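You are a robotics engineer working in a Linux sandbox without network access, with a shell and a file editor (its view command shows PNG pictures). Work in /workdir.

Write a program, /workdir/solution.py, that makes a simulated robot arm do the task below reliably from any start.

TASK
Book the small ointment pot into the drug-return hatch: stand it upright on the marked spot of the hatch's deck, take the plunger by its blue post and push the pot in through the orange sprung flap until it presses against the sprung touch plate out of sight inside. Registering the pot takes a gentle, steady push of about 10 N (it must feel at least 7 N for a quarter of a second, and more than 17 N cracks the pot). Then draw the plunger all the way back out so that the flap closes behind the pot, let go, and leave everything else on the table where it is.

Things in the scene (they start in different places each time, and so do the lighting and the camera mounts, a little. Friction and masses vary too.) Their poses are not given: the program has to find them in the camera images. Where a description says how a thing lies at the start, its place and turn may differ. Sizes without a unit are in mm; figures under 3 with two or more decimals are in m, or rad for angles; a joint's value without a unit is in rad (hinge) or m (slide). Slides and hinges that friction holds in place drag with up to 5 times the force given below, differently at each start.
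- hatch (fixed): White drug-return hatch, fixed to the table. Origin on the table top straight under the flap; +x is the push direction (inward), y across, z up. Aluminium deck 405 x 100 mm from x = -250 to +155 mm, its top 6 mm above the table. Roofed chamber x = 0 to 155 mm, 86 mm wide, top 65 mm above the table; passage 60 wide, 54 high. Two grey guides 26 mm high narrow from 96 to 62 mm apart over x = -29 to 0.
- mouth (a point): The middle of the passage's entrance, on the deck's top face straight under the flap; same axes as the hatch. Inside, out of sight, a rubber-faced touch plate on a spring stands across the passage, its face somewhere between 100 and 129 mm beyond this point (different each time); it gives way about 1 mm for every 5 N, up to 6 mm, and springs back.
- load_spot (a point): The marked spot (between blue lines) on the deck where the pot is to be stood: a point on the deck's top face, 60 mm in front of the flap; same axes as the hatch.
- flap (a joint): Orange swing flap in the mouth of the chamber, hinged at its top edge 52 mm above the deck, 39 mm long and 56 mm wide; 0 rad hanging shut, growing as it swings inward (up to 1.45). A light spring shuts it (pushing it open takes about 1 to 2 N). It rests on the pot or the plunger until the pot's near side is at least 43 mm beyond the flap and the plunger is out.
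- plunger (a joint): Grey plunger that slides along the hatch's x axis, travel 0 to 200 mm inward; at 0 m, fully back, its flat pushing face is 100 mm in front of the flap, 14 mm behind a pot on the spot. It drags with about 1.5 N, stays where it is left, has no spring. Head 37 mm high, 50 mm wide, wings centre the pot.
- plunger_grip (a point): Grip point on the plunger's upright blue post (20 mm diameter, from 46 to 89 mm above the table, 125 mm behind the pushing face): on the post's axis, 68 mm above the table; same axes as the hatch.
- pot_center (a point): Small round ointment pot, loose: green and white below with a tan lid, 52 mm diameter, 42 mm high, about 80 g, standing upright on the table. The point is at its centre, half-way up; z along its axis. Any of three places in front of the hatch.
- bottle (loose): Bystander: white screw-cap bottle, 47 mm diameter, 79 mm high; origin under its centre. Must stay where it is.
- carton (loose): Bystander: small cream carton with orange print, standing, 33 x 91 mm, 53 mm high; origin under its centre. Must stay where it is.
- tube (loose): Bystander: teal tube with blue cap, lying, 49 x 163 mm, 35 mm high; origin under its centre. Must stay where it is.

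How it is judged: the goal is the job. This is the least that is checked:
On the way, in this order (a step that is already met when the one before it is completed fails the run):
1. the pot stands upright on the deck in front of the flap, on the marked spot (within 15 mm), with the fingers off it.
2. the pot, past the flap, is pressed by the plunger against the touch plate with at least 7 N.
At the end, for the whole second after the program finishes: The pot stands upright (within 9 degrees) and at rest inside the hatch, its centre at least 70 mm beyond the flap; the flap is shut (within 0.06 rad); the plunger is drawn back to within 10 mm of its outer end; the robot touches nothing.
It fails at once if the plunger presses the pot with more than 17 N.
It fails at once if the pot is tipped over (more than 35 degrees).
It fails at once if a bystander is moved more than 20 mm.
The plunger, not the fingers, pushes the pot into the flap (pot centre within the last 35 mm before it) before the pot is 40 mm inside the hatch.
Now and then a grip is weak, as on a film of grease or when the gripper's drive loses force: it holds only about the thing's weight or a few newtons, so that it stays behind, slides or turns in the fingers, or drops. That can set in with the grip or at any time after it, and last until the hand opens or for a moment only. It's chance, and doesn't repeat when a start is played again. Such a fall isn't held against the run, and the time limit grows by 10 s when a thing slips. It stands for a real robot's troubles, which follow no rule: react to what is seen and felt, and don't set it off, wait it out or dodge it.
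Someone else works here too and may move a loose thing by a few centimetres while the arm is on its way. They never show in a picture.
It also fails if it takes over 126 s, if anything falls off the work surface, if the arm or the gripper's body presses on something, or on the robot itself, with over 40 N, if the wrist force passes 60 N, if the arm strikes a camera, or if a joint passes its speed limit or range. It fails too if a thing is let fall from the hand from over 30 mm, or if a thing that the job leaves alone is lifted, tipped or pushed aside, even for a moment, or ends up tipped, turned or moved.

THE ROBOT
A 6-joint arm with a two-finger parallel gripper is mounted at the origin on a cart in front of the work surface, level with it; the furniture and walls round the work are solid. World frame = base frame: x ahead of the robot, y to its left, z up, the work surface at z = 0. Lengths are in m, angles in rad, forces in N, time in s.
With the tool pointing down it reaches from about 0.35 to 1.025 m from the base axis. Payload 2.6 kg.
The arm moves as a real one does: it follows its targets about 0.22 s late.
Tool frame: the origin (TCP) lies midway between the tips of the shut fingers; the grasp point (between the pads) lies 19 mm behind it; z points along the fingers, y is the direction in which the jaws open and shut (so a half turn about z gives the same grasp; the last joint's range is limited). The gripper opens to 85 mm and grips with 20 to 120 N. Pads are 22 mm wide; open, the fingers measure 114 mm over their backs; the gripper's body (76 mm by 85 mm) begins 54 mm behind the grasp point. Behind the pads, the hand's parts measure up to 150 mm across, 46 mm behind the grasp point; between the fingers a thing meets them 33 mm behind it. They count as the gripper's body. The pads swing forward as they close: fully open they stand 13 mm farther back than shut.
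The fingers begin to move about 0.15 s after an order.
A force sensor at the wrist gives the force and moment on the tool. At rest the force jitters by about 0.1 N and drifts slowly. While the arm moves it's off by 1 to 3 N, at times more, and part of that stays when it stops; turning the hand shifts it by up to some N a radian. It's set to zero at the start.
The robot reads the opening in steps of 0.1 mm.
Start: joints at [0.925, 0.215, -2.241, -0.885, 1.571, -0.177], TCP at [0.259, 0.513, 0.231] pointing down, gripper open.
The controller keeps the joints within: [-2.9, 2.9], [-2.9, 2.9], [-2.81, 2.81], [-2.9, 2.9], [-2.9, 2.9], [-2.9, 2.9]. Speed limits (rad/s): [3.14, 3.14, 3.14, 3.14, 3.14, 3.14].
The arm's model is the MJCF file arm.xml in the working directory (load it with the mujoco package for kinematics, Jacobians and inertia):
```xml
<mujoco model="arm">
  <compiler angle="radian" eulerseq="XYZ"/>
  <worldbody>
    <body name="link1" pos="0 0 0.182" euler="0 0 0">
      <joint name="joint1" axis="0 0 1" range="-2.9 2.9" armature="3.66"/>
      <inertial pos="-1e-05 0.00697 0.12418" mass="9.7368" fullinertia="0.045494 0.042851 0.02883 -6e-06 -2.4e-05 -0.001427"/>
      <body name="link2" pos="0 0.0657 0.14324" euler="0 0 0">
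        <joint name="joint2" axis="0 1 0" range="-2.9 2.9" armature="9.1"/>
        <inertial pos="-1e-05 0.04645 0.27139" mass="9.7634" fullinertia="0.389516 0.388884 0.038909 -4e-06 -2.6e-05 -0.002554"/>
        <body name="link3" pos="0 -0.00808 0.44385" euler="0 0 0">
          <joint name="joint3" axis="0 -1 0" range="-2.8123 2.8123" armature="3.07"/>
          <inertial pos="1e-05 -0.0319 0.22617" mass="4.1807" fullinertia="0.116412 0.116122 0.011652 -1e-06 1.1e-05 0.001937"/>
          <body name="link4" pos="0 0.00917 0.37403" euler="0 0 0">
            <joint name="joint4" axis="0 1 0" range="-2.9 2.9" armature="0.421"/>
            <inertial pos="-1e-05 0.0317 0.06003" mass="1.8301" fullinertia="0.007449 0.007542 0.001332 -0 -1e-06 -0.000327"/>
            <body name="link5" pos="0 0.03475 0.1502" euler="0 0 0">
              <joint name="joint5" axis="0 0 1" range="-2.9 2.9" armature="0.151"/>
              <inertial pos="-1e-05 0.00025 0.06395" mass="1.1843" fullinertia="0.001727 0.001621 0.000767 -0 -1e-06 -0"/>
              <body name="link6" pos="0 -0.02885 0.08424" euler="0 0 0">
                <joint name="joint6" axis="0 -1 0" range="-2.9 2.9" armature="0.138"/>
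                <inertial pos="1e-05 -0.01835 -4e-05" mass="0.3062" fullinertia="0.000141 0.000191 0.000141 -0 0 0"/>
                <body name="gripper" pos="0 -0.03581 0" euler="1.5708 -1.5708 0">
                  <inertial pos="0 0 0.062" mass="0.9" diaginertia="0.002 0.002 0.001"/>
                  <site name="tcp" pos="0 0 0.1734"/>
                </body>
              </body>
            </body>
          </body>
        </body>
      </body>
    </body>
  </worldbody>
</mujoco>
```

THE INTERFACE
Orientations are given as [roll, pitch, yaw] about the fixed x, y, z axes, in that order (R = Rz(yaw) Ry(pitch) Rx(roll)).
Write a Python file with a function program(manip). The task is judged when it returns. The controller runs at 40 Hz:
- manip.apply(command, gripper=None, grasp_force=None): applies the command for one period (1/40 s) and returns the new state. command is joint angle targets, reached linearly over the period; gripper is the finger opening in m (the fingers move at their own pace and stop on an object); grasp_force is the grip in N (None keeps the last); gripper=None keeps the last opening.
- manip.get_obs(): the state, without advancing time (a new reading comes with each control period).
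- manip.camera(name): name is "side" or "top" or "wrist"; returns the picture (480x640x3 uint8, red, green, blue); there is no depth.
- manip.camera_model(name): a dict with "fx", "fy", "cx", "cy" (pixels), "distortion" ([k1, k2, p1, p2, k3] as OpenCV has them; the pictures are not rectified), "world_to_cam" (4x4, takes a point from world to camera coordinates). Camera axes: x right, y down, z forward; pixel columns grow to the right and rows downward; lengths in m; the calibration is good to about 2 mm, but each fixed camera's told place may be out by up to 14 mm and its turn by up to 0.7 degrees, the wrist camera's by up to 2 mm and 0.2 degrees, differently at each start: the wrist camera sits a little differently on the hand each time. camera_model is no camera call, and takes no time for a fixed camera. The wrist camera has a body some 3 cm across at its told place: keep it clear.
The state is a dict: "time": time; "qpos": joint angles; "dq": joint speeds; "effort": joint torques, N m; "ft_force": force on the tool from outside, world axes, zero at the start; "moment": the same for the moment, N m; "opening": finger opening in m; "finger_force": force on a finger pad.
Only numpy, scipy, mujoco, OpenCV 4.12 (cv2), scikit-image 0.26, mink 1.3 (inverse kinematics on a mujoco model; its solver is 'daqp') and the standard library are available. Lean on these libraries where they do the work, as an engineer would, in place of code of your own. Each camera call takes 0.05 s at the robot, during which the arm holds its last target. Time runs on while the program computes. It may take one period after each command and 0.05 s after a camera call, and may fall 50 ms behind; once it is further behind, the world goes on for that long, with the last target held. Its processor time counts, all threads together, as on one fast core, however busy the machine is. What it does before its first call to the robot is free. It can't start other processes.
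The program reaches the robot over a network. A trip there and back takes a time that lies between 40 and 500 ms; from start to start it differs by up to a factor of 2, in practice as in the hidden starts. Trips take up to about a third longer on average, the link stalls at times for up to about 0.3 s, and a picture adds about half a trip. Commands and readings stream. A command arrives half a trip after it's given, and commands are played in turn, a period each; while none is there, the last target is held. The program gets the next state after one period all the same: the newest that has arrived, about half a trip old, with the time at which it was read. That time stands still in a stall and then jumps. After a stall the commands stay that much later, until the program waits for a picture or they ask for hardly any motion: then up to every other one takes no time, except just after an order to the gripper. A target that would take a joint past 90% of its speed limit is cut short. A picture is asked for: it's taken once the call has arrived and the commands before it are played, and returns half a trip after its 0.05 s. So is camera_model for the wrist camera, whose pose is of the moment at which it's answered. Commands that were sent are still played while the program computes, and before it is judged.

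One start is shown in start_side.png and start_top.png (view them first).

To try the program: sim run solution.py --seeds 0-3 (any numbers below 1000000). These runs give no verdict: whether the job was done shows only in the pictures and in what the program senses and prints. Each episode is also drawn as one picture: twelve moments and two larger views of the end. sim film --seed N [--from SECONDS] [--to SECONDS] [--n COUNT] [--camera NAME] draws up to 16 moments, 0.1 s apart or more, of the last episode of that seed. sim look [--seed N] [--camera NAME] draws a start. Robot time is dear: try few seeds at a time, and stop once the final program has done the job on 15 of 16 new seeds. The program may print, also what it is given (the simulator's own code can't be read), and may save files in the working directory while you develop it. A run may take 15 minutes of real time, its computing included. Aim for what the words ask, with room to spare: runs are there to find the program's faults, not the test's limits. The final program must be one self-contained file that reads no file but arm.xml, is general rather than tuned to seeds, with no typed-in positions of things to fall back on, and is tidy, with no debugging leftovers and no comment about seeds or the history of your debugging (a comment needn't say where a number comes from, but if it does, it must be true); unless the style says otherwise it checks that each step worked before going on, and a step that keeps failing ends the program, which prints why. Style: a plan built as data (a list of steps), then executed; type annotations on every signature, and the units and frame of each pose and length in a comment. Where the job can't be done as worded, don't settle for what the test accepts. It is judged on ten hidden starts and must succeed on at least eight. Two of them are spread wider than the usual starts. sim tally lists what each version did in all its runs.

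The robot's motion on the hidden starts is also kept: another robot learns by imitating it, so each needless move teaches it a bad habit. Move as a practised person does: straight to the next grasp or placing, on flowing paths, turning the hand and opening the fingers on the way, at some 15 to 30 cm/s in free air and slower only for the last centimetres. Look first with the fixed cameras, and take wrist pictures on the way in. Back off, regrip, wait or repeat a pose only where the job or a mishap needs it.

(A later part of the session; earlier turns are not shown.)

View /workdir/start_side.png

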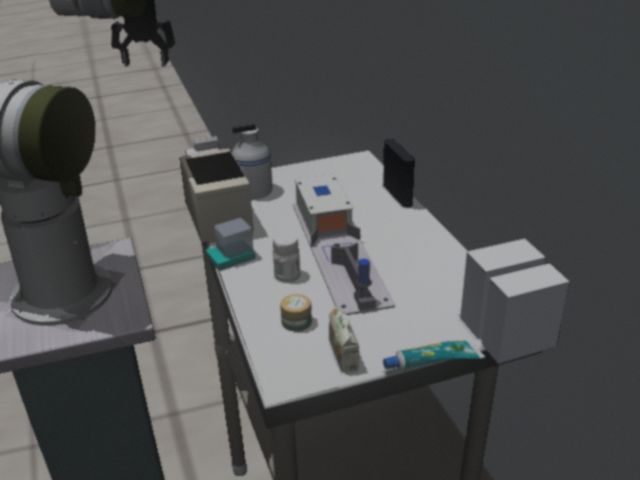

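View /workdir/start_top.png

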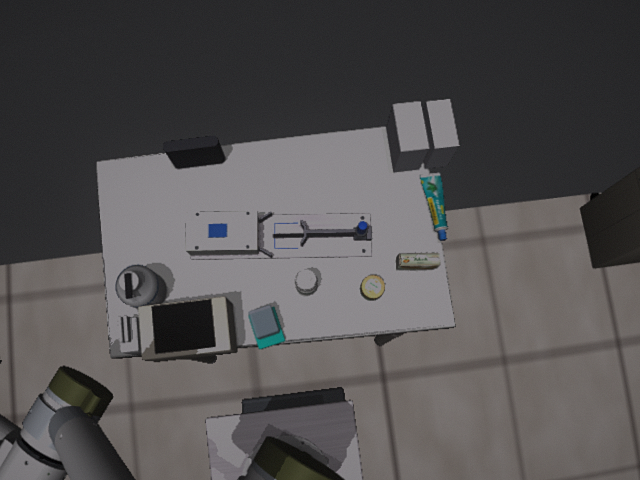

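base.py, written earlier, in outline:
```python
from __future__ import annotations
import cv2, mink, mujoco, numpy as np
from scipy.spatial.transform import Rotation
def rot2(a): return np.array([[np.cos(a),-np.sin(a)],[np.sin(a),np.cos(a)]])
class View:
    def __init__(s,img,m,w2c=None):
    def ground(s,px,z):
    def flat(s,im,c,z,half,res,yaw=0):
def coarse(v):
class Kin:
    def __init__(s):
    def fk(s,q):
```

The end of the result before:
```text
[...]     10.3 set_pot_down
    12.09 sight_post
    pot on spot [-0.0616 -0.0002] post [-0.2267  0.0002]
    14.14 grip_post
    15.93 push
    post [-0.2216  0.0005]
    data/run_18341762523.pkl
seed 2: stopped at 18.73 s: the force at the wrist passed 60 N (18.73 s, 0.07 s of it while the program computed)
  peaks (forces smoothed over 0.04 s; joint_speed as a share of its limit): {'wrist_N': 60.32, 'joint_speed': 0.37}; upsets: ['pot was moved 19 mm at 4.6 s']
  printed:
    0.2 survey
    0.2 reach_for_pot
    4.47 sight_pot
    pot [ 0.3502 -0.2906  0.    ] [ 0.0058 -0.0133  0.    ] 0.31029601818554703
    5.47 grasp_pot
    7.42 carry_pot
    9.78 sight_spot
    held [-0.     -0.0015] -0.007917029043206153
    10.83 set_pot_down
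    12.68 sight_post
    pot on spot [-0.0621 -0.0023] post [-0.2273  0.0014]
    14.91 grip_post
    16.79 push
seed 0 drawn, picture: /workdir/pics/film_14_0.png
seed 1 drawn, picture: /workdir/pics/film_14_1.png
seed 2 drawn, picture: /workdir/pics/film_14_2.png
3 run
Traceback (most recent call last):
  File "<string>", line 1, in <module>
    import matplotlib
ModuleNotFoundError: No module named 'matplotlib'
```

```bash
cd /workdir; cat > tr.py <<'E'
import sys,pickle,numpy as np,cv2
from base import Kin,rot2
np.set_printoptions(precision=2,suppress=True,linewidth=170,floatmode='fixed')
d=pickle.load(open(sys.argv[1],'rb')); k=Kin(); o,yaw=d['hatch']; R=rot2(yaw)
t0,t1,st=float(sys.argv[2]),float(sys.argv[3]),int(sys.argv[4])
loc=lambda p:np.r_[(p[:2]-o)@R+[.225,0],p[2]]*1000
for i,(q,g,s) in enumerate(d['log']):
    if t0<=s['time']<=t1 and (i%st==0 or g is not None):
        f=s['ft_force']; m=s['moment']; print('%.2f'%s['time'],loc(k.fk(q)[:3,3]),loc(k.fk(s['qpos'])[:3,3]),'F',np.r_[f[:2]@R,f[2]],'M',np.r_[m[:2]@R,m[2]],'%.1f %.1f'%(s['opening']*1000,s['finger_force']),g if g is not None else '')
ims=[cv2.putText(p[1][...,::-1].copy(),'%.1f'%p[2]['time'],(5,25),0,.8,(0,0,255),2) for p in d['pics']][:12]; ims+=[ims[0]*0]*(-len(ims)%3)
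cv2.imwrite('m.png',np.vstack([np.hstack(ims[i:i+3]) for i in range(0,len(ims),3)]))
E
python tr.py data/run_18341762523.pkl 14.5 50 5
```

View /workdir/m.png

View /workdir/pics/film_14_0.png

```text
14.59 [20.09 -0.06 94.44] [ 51.71  -0.14 124.95] F [ 1.19 -0.87 -0.19] M [-0.00 -0.00 -0.01] 60.6 0.0 
14.67 [ 6.96 -0.02 80.72] [ 51.36  -0.14 125.01] F [ 1.20 -0.88 -0.13] M [ 0.00 -0.01 -0.00] 50.1 0.0 
14.84 [ 0.61 -0.00 67.88] [ 45.10  -1.16 122.34] F [ 1.77 -1.15  1.29] M [-0.02 -0.03 -0.01] 42.0 0.0 
14.97 [ 0.00  0.00 56.82] [ 34.29  -0.52 110.02] F [ 0.66 -0.72  0.49] M [ 0.00 -0.02 -0.02] 42.0 0.0 
15.09 [ 0.00  0.00 51.51] [21.05 -0.06 95.67] F [ 0.23 -0.73  0.78] M [-0.01  0.01 -0.00] 42.0 0.0 
15.22 [ 0.00  0.00 51.00] [ 9.27  0.21 82.03] F [ 0.48 -0.40 -0.74] M [ 0.01  0.03 -0.01] 42.0 0.0 
15.32 [ 0.00 -0.00 51.00] [ 3.72  0.08 72.27] F [ 0.70 -1.31 -0.57] M [-0.01  0.03 -0.02] 42.0 0.0 0.0
15.33 [ 0.00 -0.00 51.00] [ 3.15  0.09 70.67] F [ 0.10 -0.86 -0.22] M [-0.01  0.03 -0.01] 42.0 0.0 
15.47 [-0.00 -0.00 51.00] [ 1.15  0.38 59.09] F [ 0.33 -0.60 -0.50] M [ 0.00  0.02 -0.01] 42.0 0.0 
15.53 [-0.00 -0.00 51.00] [ 0.89  0.44 55.28] F [ 1.11 -0.72 -0.57] M [ 0.00  0.00 -0.01] 42.0 0.0 
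15.70 [-0.00 -0.00 51.00] [ 0.39 -0.13 52.12] F [ 0.48 -0.60 -0.17] M [ 0.00  0.00 -0.01] 42.0 0.0 
15.85 [-0.00 -0.00 51.00] [ 0.14 -0.31 51.71] F [ 1.08 -0.70  0.14] M [-0.01  0.00 -0.01] 27.5 0.0 
15.97 [-0.00 -0.00 51.00] [ 0.14 -1.00 51.89] F [ 0.74 -4.73 -1.49] M [-0.44  0.05 -0.07] 19.1 45.5 
16.04 [-0.00 -0.00 51.00] [ 0.13 -1.00 51.85] F [ 1.41 -3.87 -0.16] M [-0.34 -0.15 -0.06] 19.1 45.7 
16.21 [-0.00 -0.00 51.00] [ 0.12 -1.00 51.81] F [ 1.32 -3.83  1.86] M [-0.30 -0.21 -0.05] 19.1 45.8 
16.33 [-0.00 -0.00 51.00] [ 0.11 -1.01 51.78] F [ 2.66 -3.89  3.34] M [-0.25 -0.41 -0.05] 19.1 45.9 
16.47 [ 0.08 -0.00 51.00] [ 0.11 -1.01 51.76] F [ 3.18 -3.56  4.43] M [-0.18 -0.52 -0.04] 19.1 46.0 
16.58 [ 3.24  0.00 51.00] [ 0.10 -1.02 51.75] F [ 3.57 -3.27  5.07] M [-0.11 -0.60 -0.04] 19.1 46.1 
16.71 [13.80  0.00 51.00] [ 0.10 -1.02 51.73] F [ 4.07 -3.06  5.63] M [-0.07 -0.68 -0.04] 19.1 46.2 
16.84 [27.45  0.00 51.00] [ 0.10 -1.02 51.73] F [ 3.94 -2.93  5.78] M [-0.08 -0.68 -0.04] 19.1 46.2 
16.97 [41.18  0.00 51.00] [ 0.10 -1.02 51.73] F [ 3.94 -3.06  5.89] M [-0.07 -0.68 -0.04] 19.1 46.2 
17.10 [54.90  0.00 51.00] [ 0.13 -0.97 51.88] F [-3.19 -5.88  0.43] M [-0.64  0.67 -0.05] 19.1 45.8 
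17.21 [68.63  0.00 51.00] [ 5.78 -0.94 51.85] F [-5.05 -5.42  3.84] M [-0.53  0.93  0.01] 19.1 46.1 
17.34 [82.35  0.00 51.00] [16.50 -1.02 51.66] F [-6.59  0.14 15.12] M [0.60 0.79 0.06] 19.1 47.5 
17.46 [96.08  0.00 51.00] [27.74 -1.05 51.59] F [-5.97  3.11 21.45] M [1.23 0.69 0.08] 19.1 47.9 
17.60 [109.80   0.00  51.00] [42.79 -1.02 51.57] F [-5.76  5.22 22.39] M [1.50 0.66 0.09] 19.1 48.1 
17.71 [123.52   0.00  51.00] [53.93 -0.97 51.61] F [-7.73  4.62 20.57] M [1.45 1.10 0.11] 19.1 48.0 
17.84 [135.22   0.00  51.00] [68.31 -0.96 51.57] F [-7.39  6.94 23.24] M [1.86 0.94 0.11] 19.1 48.0 
17.96 [139.75   0.00  51.00] [81.36 -0.96 51.54] F [-6.65  9.02 24.33] M [2.21 0.79 0.13] 19.1 48.3 
18.10 [140.15  -0.00  51.00] [97.17 -0.95 51.50] F [-6.65 10.61 27.14] M [2.64 0.67 0.12] 19.1 48.6 
18.21 [140.53   0.00  51.00] [109.04  -0.94  51.48] F [-6.30 13.02 28.24] M [2.93 0.67 0.15] 19.1 48.8 
18.33 [140.90   0.00  51.00] [121.12  -0.93  51.45] F [-5.82 13.77 29.58] M [3.18 0.61 0.12] 19.1 48.9 
18.46 [141.27  -0.00  51.00] [128.09  -0.91  51.44] F [-6.21 14.82 30.19] M [3.26 0.60 0.12] 19.1 48.9 
18.59 [141.65   0.00  51.00] [130.86  -0.91  51.45] F [-5.88 14.58 29.93] M [3.28 0.61 0.14] 19.1 49.0 
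18.72 [142.03   0.00  51.00] [131.83  -0.90  51.45] F [-6.30 14.35 30.07] M [3.28 0.61 0.14] 19.1 49.0 
18.82 [142.40  -0.00  51.00] [132.29  -0.90  51.45] F [-6.40 14.29 30.20] M [3.28 0.61 0.15] 19.1 49.0 
18.96 [142.78  -0.00  51.00] [132.70  -0.90  51.44] F [-6.71 14.26 30.12] M [3.29 0.61 0.16] 19.1 49.0 
19.07 [143.15  -0.00  51.00] [133.03  -0.90  51.44] F [-6.80 14.54 30.15] M [3.30 0.62 0.16] 19.1 49.0 
19.23 [143.53  -0.00  51.00] [133.53  -0.90  51.44] F [-6.56 14.64 30.22] M [3.31 0.61 0.16] 19.1 49.0 
19.32 [143.90   0.00  51.00] [133.77  -0.90  51.44] F [-6.48 14.36 30.28] M [3.31 0.62 0.16] 19.1 49.0 
19.46 [144.28   0.00  51.00] [134.21  -0.90  51.44] F [-6.58 14.43 30.31] M [3.32 0.63 0.15] 19.1 49.0 
19.54 [144.65   0.00  51.00] [134.49  -0.90  51.44] F [-6.80 14.92 30.31] M [3.33 0.61 0.15] 19.1 49.0 
19.71 [145.03   0.00  51.00] [135.02  -0.90  51.44] F [-6.46 15.18 30.49] M [3.35 0.61 0.15] 19.1 49.0 
19.84 [145.40   0.00  51.00] [135.41  -0.90  51.44] F [-6.63 15.23 30.44] M [3.36 0.61 0.16] 19.1 49.0 
19.97 [145.78  -0.00  51.00] [135.78  -0.90  51.44] F [-6.15 14.99 30.47] M [3.37 0.61 0.16] 19.1 49.0 
20.09 [146.15   0.00  51.00] [136.14  -0.90  51.44] F [-6.32 15.10 30.20] M [3.37 0.62 0.17] 19.1 49.0 
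20.20 [146.53   0.00  51.00] [136.45  -0.90  51.44] F [-6.11 15.28 30.82] M [3.37 0.62 0.17] 19.1 49.0 
20.32 [146.90   0.00  51.00] [136.84  -0.89  51.44] F [-6.21 15.37 30.29] M [3.39 0.62 0.16] 19.1 49.0 
20.46 [147.28  -0.00  51.00] [137.28  -0.90  51.44] F [-6.22 15.11 30.35] M [3.39 0.62 0.16] 19.1 49.0 
20.58 [147.65   0.00  51.00] [137.63  -0.89  51.43] F [-6.43 15.40 30.74] M [3.40 0.61 0.15] 19.1 49.0 
20.72 [148.03   0.00  51.00] [137.99  -0.89  51.44] F [-6.60 15.38 30.91] M [3.42 0.61 0.16] 19.1 49.0 
20.81 [148.40   0.00  51.00] [138.31  -0.89  51.43] F [-6.69 15.50 31.14] M [3.41 0.60 0.16] 19.1 49.0 
20.94 [148.78   0.00  51.00] [138.73  -0.89  51.43] F [-6.30 15.49 30.71] M [3.42 0.61 0.16] 19.1 49.0 
21.08 [149.15   0.00  51.00] [139.11  -0.89  51.43] F [-6.41 15.60 30.94] M [3.44 0.61 0.15] 19.1 49.0 
21.22 [149.53   0.00  51.00] [139.52  -0.89  51.43] F [-6.56 15.25 31.06] M [3.45 0.62 0.15] 19.1 49.0 
21.33 [149.90  -0.00  51.00] [139.88  -0.89  51.43] F [-6.11 15.52 31.12] M [3.46 0.61 0.16] 19.1 49.0 
21.43 [150.28   0.00  51.00] [140.19  -0.89  51.43] F [-6.19 15.79 31.27] M [3.47 0.61 0.16] 19.1 49.0 
21.57 [150.65  -0.00  51.00] [140.80  -0.89  51.42] F [-5.61 15.78 31.48] M [3.48 0.53 0.14] 19.1 49.1 
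21.71 [151.03   0.00  51.00] [141.17  -0.89  51.42] F [-5.73 15.88 31.61] M [3.46 0.55 0.15] 19.1 49.1 
21.84 [151.40  -0.00  51.00] [141.54  -0.89  51.41] F [-5.45 15.87 31.76] M [3.46 0.53 0.14] 19.1 49.1 
21.97 [151.78  -0.00  51.00] [141.97  -0.89  51.41] F [-5.63 16.03 31.56] M [3.47 0.53 0.15] 19.1 49.1 
22.09 [152.15  -0.00  51.00] [142.35  -0.89  51.41] F [-5.58 15.91 31.44] M [3.51 0.53 0.14] 19.1 49.1 
22.22 [152.53  -0.00  51.00] [142.72  -0.89  51.41] F [-5.67 15.96 31.51] M [3.52 0.54 0.15] 19.1 49.1 
22.34 [152.90   0.00  51.00] [143.09  -0.89  51.41] F [-5.71 15.94 31.94] M [3.53 0.53 0.14] 19.1 49.2 
22.47 [153.28   0.00  51.00] [143.44  -0.89  51.40] F [-5.73 16.35 32.40] M [3.55 0.53 0.15] 19.1 49.2 
22.60 [153.65   0.00  51.00] [143.87  -0.89  51.40] F [-5.37 16.51 32.85] M [3.57 0.53 0.16] 19.1 49.2 
22.73 [154.03  -0.00  51.00] [144.24  -0.90  51.40] F [-5.69 16.15 32.18] M [3.65 0.53 0.16] 19.1 49.2 
22.84 [154.40   0.00  51.00] [144.59  -0.90  51.40] F [-5.58 16.27 32.73] M [3.63 0.53 0.14] 19.1 49.2 
22.93 [154.78  -0.00  51.00] [144.86  -0.90  51.39] F [-5.51 16.21 32.88] M [3.65 0.52 0.15] 19.1 49.2 
23.04 [155.15   0.00  51.00] [145.19  -0.90  51.39] F [-5.45 16.80 33.03] M [3.66 0.54 0.16] 19.1 49.2 
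23.21 [155.53  -0.00  51.00] [145.68  -0.90  51.38] F [-5.40 16.69 33.51] M [3.68 0.52 0.15] 19.1 49.2 
23.33 [155.90   0.00  51.00] [146.04  -0.91  51.39] F [-5.63 17.10 33.55] M [3.77 0.52 0.16] 19.1 49.2 
23.47 [156.28  -0.00  51.00] [146.45  -0.90  51.38] F [-5.66 16.97 33.67] M [3.76 0.52 0.15] 19.1 49.2 
23.58 [156.65   0.00  51.00] [146.80  -0.90  51.38] F [-5.33 17.27 33.65] M [3.77 0.52 0.15] 19.1 49.2 
23.69 [157.03   0.00  51.00] [147.13  -0.90  51.37] F [-5.57 17.01 33.73] M [3.79 0.52 0.15] 19.1 49.2 
23.82 [157.40  -0.00  51.00] [147.52  -0.90  51.37] F [-5.81 17.44 34.46] M [3.80 0.52 0.15] 19.1 49.3 
23.96 [157.78  -0.00  51.00] [147.90  -0.91  51.37] F [-5.88 17.19 33.62] M [3.89 0.53 0.16] 19.1 49.3 
24.07 [158.15   0.00  51.00] [148.26  -0.91  51.37] F [-5.76 17.40 33.81] M [3.87 0.51 0.16] 19.1 49.3 
24.22 [158.53   0.00  51.00] [148.72  -0.91  51.36] F [-5.42 17.84 34.48] M [3.89 0.51 0.16] 19.1 49.3 
24.33 [158.90  -0.00  51.00] [149.07  -0.91  51.36] F [-5.71 17.99 34.84] M [3.91 0.52 0.16] 19.1 49.3 
24.48 [159.28  -0.00  51.00] [149.50  -0.91  51.36] F [-5.87 17.99 34.55] M [3.89 0.51 0.16] 19.1 49.3 
24.57 [159.65   0.00  51.00] [149.88  -0.88  51.39] F [-5.77 16.96 32.46] M [3.68 0.52 0.15] 19.1 49.3 
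24.68 [160.03  -0.00  51.00] [150.21  -0.88  51.39] F [-5.58 16.71 32.69] M [3.67 0.53 0.15] 19.1 49.3 
24.84 [160.40   0.00  51.00] [150.70  -0.88  51.39] F [-5.77 17.08 33.00] M [3.67 0.53 0.16] 19.1 49.3 
24.97 [160.78  -0.00  51.00] [151.07  -0.89  51.39] F [-5.60 16.89 32.45] M [3.74 0.52 0.15] 19.1 49.3 
25.07 [161.15  -0.00  51.00] [151.32  -0.88  51.39] F [-5.95 16.82 32.39] M [3.73 0.53 0.15] 19.1 49.3 
25.22 [161.53   0.00  51.00] [151.77  -0.89  51.39] F [-5.43 16.89 32.88] M [3.74 0.53 0.14] 19.1 49.3 
25.34 [161.90   0.00  51.00] [152.14  -0.89  51.39] F [-5.58 17.07 33.10] M [3.75 0.52 0.16] 19.1 49.3 
25.44 [162.28   0.00  51.00] [152.46  -0.89  51.38] F [-5.70 17.34 33.52] M [3.77 0.53 0.15] 19.1 49.3 
25.59 [162.65   0.00  51.00] [152.90  -0.89  51.38] F [-5.52 17.51 33.63] M [3.79 0.52 0.16] 19.1 49.3 
25.72 [163.03   0.00  51.00] [153.26  -0.89  51.38] F [-5.46 17.23 33.04] M [3.84 0.53 0.15] 19.1 49.3 
25.83 [163.40   0.00  51.00] [153.63  -0.89  51.38] F [-5.74 17.46 33.72] M [3.86 0.53 0.15] 19.1 49.3 
25.97 [163.78   0.00  51.00] [154.04  -0.89  51.37] F [-5.51 17.46 33.90] M [3.87 0.53 0.15] 19.1 49.4 
26.08 [164.15   0.00  51.00] [154.39  -0.89  51.37] F [-6.02 17.72 34.12] M [3.89 0.53 0.16] 19.1 49.4 
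26.22 [164.53   0.00  51.00] [154.79  -0.89  51.36] F [-5.72 17.90 34.21] M [3.89 0.52 0.16] 19.1 49.4 
26.32 [164.90   0.00  51.00] [155.12  -0.90  51.36] F [-5.60 17.68 34.24] M [3.98 0.50 0.16] 19.1 49.4 
26.46 [165.28  -0.00  51.00] [155.47  -0.90  51.37] F [-6.04 17.99 34.09] M [3.97 0.53 0.17] 19.1 49.4 
26.58 [165.65   0.00  51.00] [155.83  -0.90  51.36] F [-5.90 18.14 34.37] M [3.99 0.53 0.16] 19.1 49.4 
26.71 [166.03  -0.00  51.00] [156.21  -0.90  51.35] F [-5.96 18.66 34.81] M [4.00 0.52 0.16] 19.1 49.4 
26.80 [166.40   0.00  51.00] [156.49  -0.90  51.35] F [-6.20 18.73 35.21] M [4.02 0.52 0.16] 19.1 49.4 
26.93 [166.78   0.00  51.00] [156.92  -0.90  51.35] F [-6.01 18.66 35.30] M [4.03 0.52 0.16] 19.1 49.4 
27.09 [167.15  -0.00  51.00] [157.38  -0.90  51.36] F [-5.88 18.51 34.61] M [4.06 0.53 0.16] 19.1 49.4 
27.20 [167.53  -0.00  51.00] [157.47  -0.90  51.35] F [-6.52 18.58 34.94] M [4.09 0.59 0.17] 19.1 49.5 
27.35 [167.90  -0.00  51.00] [157.73  -0.90  51.36] F [-7.40 18.72 35.18] M [4.05 0.77 0.18] 19.1 49.5 
27.47 [168.28   0.00  51.00] [157.85  -0.89  51.37] F [-7.83 18.66 34.52] M [3.98 0.83 0.18] 19.1 49.5 
27.58 [168.65  -0.00  51.00] [157.99  -0.88  51.38] F [-8.32 18.57 34.61] M [3.97 0.91 0.20] 19.1 49.5 
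27.72 [169.03   0.00  51.00] [158.14  -0.88  51.39] F [-8.86 18.33 33.96] M [3.98 1.02 0.19] 19.1 49.5 
27.82 [169.40   0.00  51.00] [158.27  -0.88  51.40] F [-9.24 18.31 34.33] M [3.95 1.10 0.19] 19.1 49.4 
27.97 [169.78  -0.00  51.00] [158.42  -0.87  51.41] F [-9.77 17.97 33.63] M [3.89 1.19 0.21] 19.1 49.4 
28.07 [169.85   0.00  51.00] [158.54  -0.87  51.42] F [-10.54  17.66  33.78] M [3.87 1.28 0.19] 19.1 49.4 
28.21 [169.85  -0.00  51.00] [158.69  -0.86  51.42] F [-10.95  17.42  33.73] M [3.85 1.38 0.20] 19.1 49.4 
28.34 [169.85   0.00  51.00] [158.84  -0.85  51.43] F [-11.87  17.34  33.50] M [3.81 1.47 0.20] 19.1 49.3 
28.46 [169.85  -0.00  51.00] [158.95  -0.85  51.43] F [-12.40  17.53  33.50] M [3.80 1.54 0.20] 19.1 49.3 
28.57 [169.85   0.00  51.00] [158.99  -0.85  51.45] F [-12.54  17.19  32.75] M [3.80 1.56 0.20] 19.1 49.3 
28.71 [169.85  -0.00  51.00] [158.99  -0.85  51.45] F [-12.47  17.38  32.65] M [3.81 1.57 0.21] 19.1 49.3 
28.82 [169.85   0.00  51.00] [158.99  -0.85  51.45] F [-12.53  17.46  32.81] M [3.81 1.57 0.21] 19.1 49.3 
28.93 [169.85  -0.00  51.00] [159.00  -0.85  51.45] F [-12.62  17.19  32.97] M [3.81 1.58 0.21] 19.1 49.3 
29.09 [169.85   0.00  51.00] [158.99  -0.85  51.45] F [-12.55  17.28  32.89] M [3.81 1.57 0.21] 19.1 49.3 
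29.21 [169.85  -0.00  51.00] [158.99  -0.85  51.45] F [-12.55  17.23  32.89] M [3.82 1.57 0.20] 19.1 49.3 
29.34 [169.85   0.00  51.00] [158.99  -0.85  51.45] F [-12.57  17.54  32.63] M [3.81 1.58 0.20] 19.1 49.3 
29.42 [169.85  -0.00  51.00] [158.99  -0.85  51.45] F [-12.38  17.45  32.83] M [3.82 1.58 0.21] 19.1 49.3 
29.57 [169.92  -0.00  51.00] [158.99  -0.85  51.45] F [-12.62  17.36  32.85] M [3.81 1.57 0.20] 19.1 49.3 
29.72 [170.02   0.00  51.00] [158.99  -0.85  51.45] F [-12.46  17.30  32.89] M [3.81 1.58 0.21] 19.1 49.3 
29.82 [170.11   0.00  51.00] [158.99  -0.85  51.45] F [-12.63  17.26  32.77] M [3.81 1.57 0.20] 19.1 49.3 
29.97 [170.21  -0.00  51.00] [158.99  -0.85  51.45] F [-12.47  17.34  33.00] M [3.82 1.57 0.20] 19.1 49.3 
30.09 [170.30   0.00  51.00] [158.99  -0.85  51.45] F [-12.49  17.44  32.88] M [3.81 1.57 0.20] 19.1 49.3 
30.21 [170.40   0.00  51.00] [158.99  -0.85  51.45] F [-12.44  17.36  32.65] M [3.81 1.57 0.20] 19.1 49.3 
30.30 [170.49   0.00  51.00] [158.99  -0.85  51.45] F [-12.53  17.29  32.92] M [3.82 1.58 0.21] 19.1 49.3 
30.48 [170.58  -0.00  51.00] [159.14  -0.85  51.45] F [-12.67  17.27  33.06] M [3.84 1.67 0.20] 19.1 49.3 
30.59 [170.67  -0.00  51.00] [159.18  -0.85  51.45] F [-13.15  17.65  32.77] M [3.85 1.70 0.19] 19.1 49.3 
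30.70 [170.75   0.00  51.00] [159.21  -0.85  51.45] F [-12.93  17.44  32.72] M [3.86 1.73 0.19] 19.1 49.3 
30.83 [170.83   0.00  51.00] [159.23  -0.85  51.46] F [-13.25  17.30  32.87] M [3.82 1.71 0.18] 19.1 49.3 
30.97 [170.90   0.00  51.00] [159.25  -0.85  51.46] F [-13.38  17.39  32.83] M [3.83 1.75 0.20] 19.1 49.3 
31.10 [170.97   0.00  51.00] [159.28  -0.85  51.46] F [-13.72  17.32  32.90] M [3.84 1.77 0.20] 19.1 49.3 
31.22 [171.04   0.00  51.00] [159.31  -0.85  51.46] F [-13.55  17.57  33.08] M [3.85 1.79 0.19] 19.1 49.3 
31.34 [171.11   0.00  51.00] [159.35  -0.85  51.46] F [-13.91  17.84  32.99] M [3.85 1.82 0.18] 19.1 49.3 
31.48 [171.17  -0.00  51.00] [159.38  -0.85  51.46] F [-14.02  17.74  33.01] M [3.88 1.85 0.22] 19.1 49.3 
31.59 [171.22   0.00  51.00] [159.41  -0.85  51.46] F [-13.97  17.94  33.08] M [3.88 1.85 0.21] 19.1 49.3 
31.71 [171.28   0.00  51.00] [159.43  -0.85  51.46] F [-14.14  17.87  32.79] M [3.88 1.88 0.20] 19.1 49.3 
31.84 [171.33  -0.00  51.00] [159.46  -0.85  51.46] F [-14.40  18.16  33.19] M [3.89 1.89 0.20] 19.1 49.3 
31.97 [171.38  -0.00  51.00] [159.47  -0.85  51.47] F [-13.97  18.00  33.06] M [3.86 1.85 0.19] 19.1 49.3 
32.08 [171.43   0.00  51.00] [159.47  -0.85  51.47] F [-14.37  17.91  32.84] M [3.86 1.89 0.22] 19.1 49.3 
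32.22 [171.48  -0.00  51.00] [159.49  -0.85  51.47] F [-14.46  18.20  33.08] M [3.86 1.91 0.22] 19.1 49.3 
32.33 [171.52  -0.00  51.00] [159.51  -0.85  51.47] F [-14.68  18.37  33.11] M [3.86 1.91 0.21] 19.1 49.3 
32.45 [171.56   0.00  51.00] [159.53  -0.85  51.47] F [-14.61  18.18  32.84] M [3.87 1.93 0.22] 19.1 49.3 
32.59 [171.57   0.00  51.00] [159.55  -0.85  51.47] F [-14.69  18.44  32.71] M [3.88 1.94 0.20] 19.1 49.3 
32.72 [171.57   0.00  51.00] [159.57  -0.85  51.47] F [-14.62  18.33  33.12] M [3.87 1.96 0.20] 19.1 49.3 
32.84 [171.57   0.00  51.00] [159.59  -0.85  51.47] F [-14.85  18.58  33.06] M [3.90 1.97 0.23] 19.1 49.3 
32.98 [171.57   0.00  51.00] [159.60  -0.85  51.47] F [-14.93  18.45  33.24] M [3.90 1.99 0.23] 19.1 49.3 
33.08 [171.57   0.00  51.00] [159.61  -0.85  51.47] F [-14.94  18.46  33.14] M [3.90 1.99 0.23] 19.1 49.3 
33.22 [171.57  -0.00  51.00] [159.61  -0.85  51.47] F [-14.88  18.44  33.17] M [3.91 1.98 0.23] 19.1 49.3 
33.33 [171.57   0.00  51.00] [159.61  -0.85  51.47] F [-14.92  18.54  33.21] M [3.90 1.98 0.23] 19.1 49.3 
33.47 [171.57   0.00  51.00] [159.61  -0.85  51.47] F [-14.93  18.44  33.28] M [3.90 1.99 0.23] 19.1 49.3 
33.59 [170.99   0.00  51.00] [159.61  -0.85  51.47] F [-14.90  18.47  33.14] M [3.90 1.99 0.23] 19.1 49.3 
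33.72 [164.91   0.00  51.00] [159.61  -0.85  51.47] F [-15.08  18.19  33.15] M [3.91 1.99 0.23] 19.1 49.3 
33.79 [152.34   0.00  51.00] [159.61  -0.85  51.47] F [-14.99  18.31  33.12] M [3.90 1.99 0.23] 19.1 49.3 
33.98 [138.61   0.00  51.00] [159.61  -0.85  51.47] F [-15.16  18.42  33.02] M [3.90 1.98 0.23] 19.1 49.3 
34.08 [124.87   0.00  51.00] [159.61  -0.85  51.47] F [-14.66  18.58  32.99] M [3.91 1.95 0.24] 19.1 49.3 
34.21 [111.14   0.00  51.00] [159.55  -0.86  51.33] F [-0.77 17.21 34.59] M [ 3.74 -0.44  0.13] 19.1 49.4 
34.34 [97.40  0.00 51.00] [154.54  -0.80  51.30] F [ 8.00 10.33 30.28] M [ 2.65 -1.72  0.01] 19.1 49.1 
34.48 [83.67  0.00 51.00] [142.04  -0.76  51.47] F [ 7.22  4.21 21.91] M [ 1.64 -1.49 -0.04] 19.1 48.4 
34.58 [69.93  0.00 51.00] [130.56  -0.72  51.53] F [ 7.34  1.98 17.47] M [ 1.05 -1.50 -0.04] 19.1 47.8 
34.73 [56.19  0.00 51.00] [115.20  -0.69  51.67] F [ 6.49 -1.98  9.31] M [ 0.25 -1.30 -0.08] 19.1 46.8 
34.84 [42.46  0.00 51.00] [102.56  -0.64  51.79] F [ 5.85 -5.66  2.16] M [-0.53 -1.14 -0.10] 19.1 46.0 
34.95 [28.72  0.00 51.00] [91.67 -0.67 51.81] F [ 6.82 -6.79  0.89] M [-0.66 -1.24 -0.11] 19.1 45.8 
35.09 [15.23  0.00 51.00] [77.15 -0.72 51.80] F [ 6.97 -7.20  1.44] M [-0.65 -1.25 -0.13] 19.1 45.9 
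35.22 [ 6.04  0.00 51.00] [63.73 -0.76 51.80] F [ 6.62 -6.48  1.60] M [-0.63 -1.24 -0.12] 19.1 45.9 
35.33 [ 4.01 -0.00 51.00] [51.01 -0.81 51.79] F [ 6.78 -6.74  1.72] M [-0.63 -1.24 -0.11] 19.1 45.9 
35.47 [ 3.70 -0.00 51.00] [36.41 -0.86 51.79] F [ 7.49 -6.84  2.97] M [-0.61 -1.27 -0.12] 19.1 46.0 
35.59 [ 3.33  0.00 51.00] [23.07 -0.90 51.79] F [ 6.80 -6.87  2.26] M [-0.65 -1.23 -0.10] 19.1 46.1 
35.68 [ 2.95  0.00 51.00] [15.03 -0.92 51.80] F [ 6.30 -7.80  2.41] M [-0.76 -1.19 -0.09] 19.1 46.1 
35.83 [ 2.58 -0.00 51.00] [ 8.46 -0.93 51.80] F [ 7.12 -8.36  1.70] M [-0.84 -1.17 -0.11] 19.1 46.1 
35.97 [ 2.20  0.00 51.00] [ 6.32 -0.94 51.80] F [ 6.60 -8.05  2.07] M [-0.86 -1.19 -0.12] 19.1 46.1 
36.09 [ 1.83  0.00 51.00] [ 5.58 -0.95 51.80] F [ 6.81 -7.94  1.65] M [-0.85 -1.19 -0.12] 19.1 46.1 
36.20 [ 1.45  0.00 51.00] [ 5.16 -0.95 51.80] F [ 6.82 -7.49  1.97] M [-0.84 -1.19 -0.13] 19.1 46.1 
36.34 [ 1.08 -0.00 51.00] [ 4.70 -0.95 51.80] F [ 6.82 -7.75  2.07] M [-0.83 -1.19 -0.13] 19.1 46.1 
36.47 [ 0.70  0.00 51.00] [ 4.32 -0.95 51.80] F [ 6.63 -7.51  2.16] M [-0.83 -1.18 -0.13] 19.1 46.1 
36.58 [ 0.33  0.00 51.00] [ 3.99 -0.95 51.80] F [ 6.59 -7.84  2.06] M [-0.83 -1.18 -0.13] 19.1 46.1 
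36.67 [-0.05  0.00 51.00] [ 3.72 -0.96 51.80] F [ 6.62 -7.85  2.10] M [-0.83 -1.18 -0.14] 19.1 46.1 
36.85 [-0.42  0.00 51.00] [ 3.17 -0.96 51.80] F [ 6.65 -7.99  2.15] M [-0.82 -1.18 -0.13] 19.1 46.1 
36.97 [-0.80  0.00 51.00] [ 2.82 -0.96 51.80] F [ 6.71 -8.05  2.43] M [-0.83 -1.20 -0.13] 19.1 46.1 
37.09 [-1.17  0.00 51.00] [ 2.45 -0.96 51.80] F [ 6.22 -7.84  2.48] M [-0.83 -1.19 -0.13] 19.1 46.1 
37.20 [-1.55 -0.00 51.00] [ 2.14 -0.96 51.80] F [ 6.52 -8.20  1.95] M [-0.83 -1.18 -0.14] 19.1 46.1 
37.33 [-1.92  0.00 51.00] [ 1.77 -0.96 51.80] F [ 6.53 -8.04  2.29] M [-0.83 -1.19 -0.13] 19.1 46.1 
37.46 [-2.30  0.00 51.00] [ 1.41 -0.96 51.79] F [ 6.74 -8.22  2.31] M [-0.82 -1.20 -0.13] 19.1 46.1 
37.58 [-2.67  0.00 51.00] [ 0.98 -0.97 51.79] F [ 6.78 -7.96  2.30] M [-0.83 -1.19 -0.14] 19.1 46.1 
37.70 [-3.05  0.00 51.00] [ 0.61 -0.97 51.79] F [ 6.73 -7.91  2.17] M [-0.82 -1.19 -0.13] 19.1 46.1 
37.83 [-3.42 -0.00 51.00] [ 0.25 -0.97 51.79] F [ 6.79 -7.91  2.42] M [-0.83 -1.20 -0.13] 19.1 46.1 
37.97 [-3.80  0.00 51.00] [ 0.04 -0.98 51.77] F [ 7.98 -7.28  2.73] M [-0.71 -1.37 -0.13] 19.1 46.1 
38.10 [-4.17 -0.00 51.00] [ 0.04 -1.01 51.74] F [ 9.08 -6.66  4.17] M [-0.50 -1.57 -0.14] 19.1 46.3 
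38.22 [-4.55  0.00 51.00] [ 0.03 -1.02 51.72] F [10.08 -5.77  4.85] M [-0.39 -1.74 -0.13] 19.1 46.4 
38.35 [-4.92  0.00 51.00] [ 0.02 -1.04 51.69] F [11.06 -5.27  6.00] M [-0.19 -1.96 -0.13] 19.1 46.5 
38.47 [-5.30  0.00 51.00] [ 0.01 -1.06 51.66] F [12.12 -4.20  6.90] M [-0.04 -2.16 -0.14] 19.1 46.6 
38.59 [-5.67 -0.00 51.00] [ 0.01 -1.08 51.63] F [13.28 -3.68  7.92] M [ 0.12 -2.35 -0.13] 19.1 46.7 
38.70 [-5.67  0.00 51.00] [ 0.00 -1.10 51.61] F [14.23 -2.90  8.90] M [ 0.23 -2.52 -0.13] 19.1 46.8 
38.83 [-5.67  0.00 51.00] [-0.01 -1.12 51.58] F [15.55 -2.19 10.04] M [ 0.43 -2.75 -0.13] 19.1 46.9 
38.94 [-5.67  0.00 51.00] [-0.02 -1.14 51.56] F [16.65 -1.21 11.06] M [ 0.56 -2.93 -0.13] 19.1 47.0 
39.08 [-5.67  0.00 51.00] [-0.02 -1.15 51.54] F [17.16 -0.74 11.92] M [ 0.69 -3.08 -0.12] 19.1 47.1 
39.23 [-5.67  0.00 51.00] [-0.02 -1.16 51.53] F [17.51 -0.82 12.21] M [ 0.72 -3.13 -0.13] 19.1 47.1 
39.32 [-5.67  0.00 51.00] [-0.02 -1.16 51.53] F [17.50 -0.55 11.99] M [ 0.72 -3.14 -0.12] 19.1 47.1 0.042
39.34 [-5.67  0.00 51.00] [-0.03 -1.16 51.53] F [17.71 -0.71 11.93] M [ 0.72 -3.14 -0.12] 19.1 47.1 
39.47 [-5.67  0.00 51.00] [-0.02 -1.16 51.53] F [17.55 -0.33 12.06] M [ 0.74 -3.14 -0.13] 19.1 47.1 
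39.59 [-5.67  0.00 51.00] [-0.02 -1.16 51.53] F [17.86 -0.60 12.11] M [ 0.73 -3.13 -0.13] 19.1 47.1 
39.72 [-5.67  0.00 51.00] [-0.02 -1.16 51.53] F [17.55 -0.56 12.12] M [ 0.73 -3.14 -0.13] 19.1 47.1 
39.84 [-5.67  0.00 51.11] [-5.01  1.05 50.74] F [-0.76  0.69  0.04] M [ 0.08  0.13 -0.00] 31.2 0.0 
39.96 [-5.26  0.00 55.72] [-4.94  0.63 50.70] F [ 1.02 -0.97  0.37] M [-0.01 -0.04 -0.00] 41.9 0.0 
40.10 [-3.89  0.00 71.11] [-5.64  0.43 50.74] F [ 0.66 -0.84  0.47] M [-0.01 -0.01 -0.02] 42.0 0.0 
40.17 [-2.13  0.00 90.98] [-5.83  0.41 50.72] F [ 0.82 -0.79  0.37] M [ 0.00  0.00 -0.01] 42.0 0.0 
40.35 [ -0.62   0.00 108.03] [-5.86  0.39 50.63] F [ 0.57 -0.59  0.45] M [-0.01 -0.00 -0.01] 42.0 0.0 
40.46 [ -0.03   0.00 114.64] [-5.16  1.40 49.65] F [ 0.43 -1.22 -0.12] M [-0.03 -0.01 -0.01] 42.0 0.0 
40.58 [  0.00  -0.00 115.00] [-5.45  1.10 57.01] F [ 0.69 -0.74 -1.47] M [-0.02 -0.00 -0.02] 42.0 0.0 
40.72 [ -0.00  -0.00 115.00] [-6.81 -1.24 78.66] F [ 0.72 -1.15 -0.17] M [-0.01  0.01 -0.01] 42.0 0.0 
40.84 [ -0.00  -0.00 115.00] [-6.17 -1.46 97.04] F [ 1.07 -0.80  0.59] M [ 0.01  0.01 -0.01] 42.0 0.0
```

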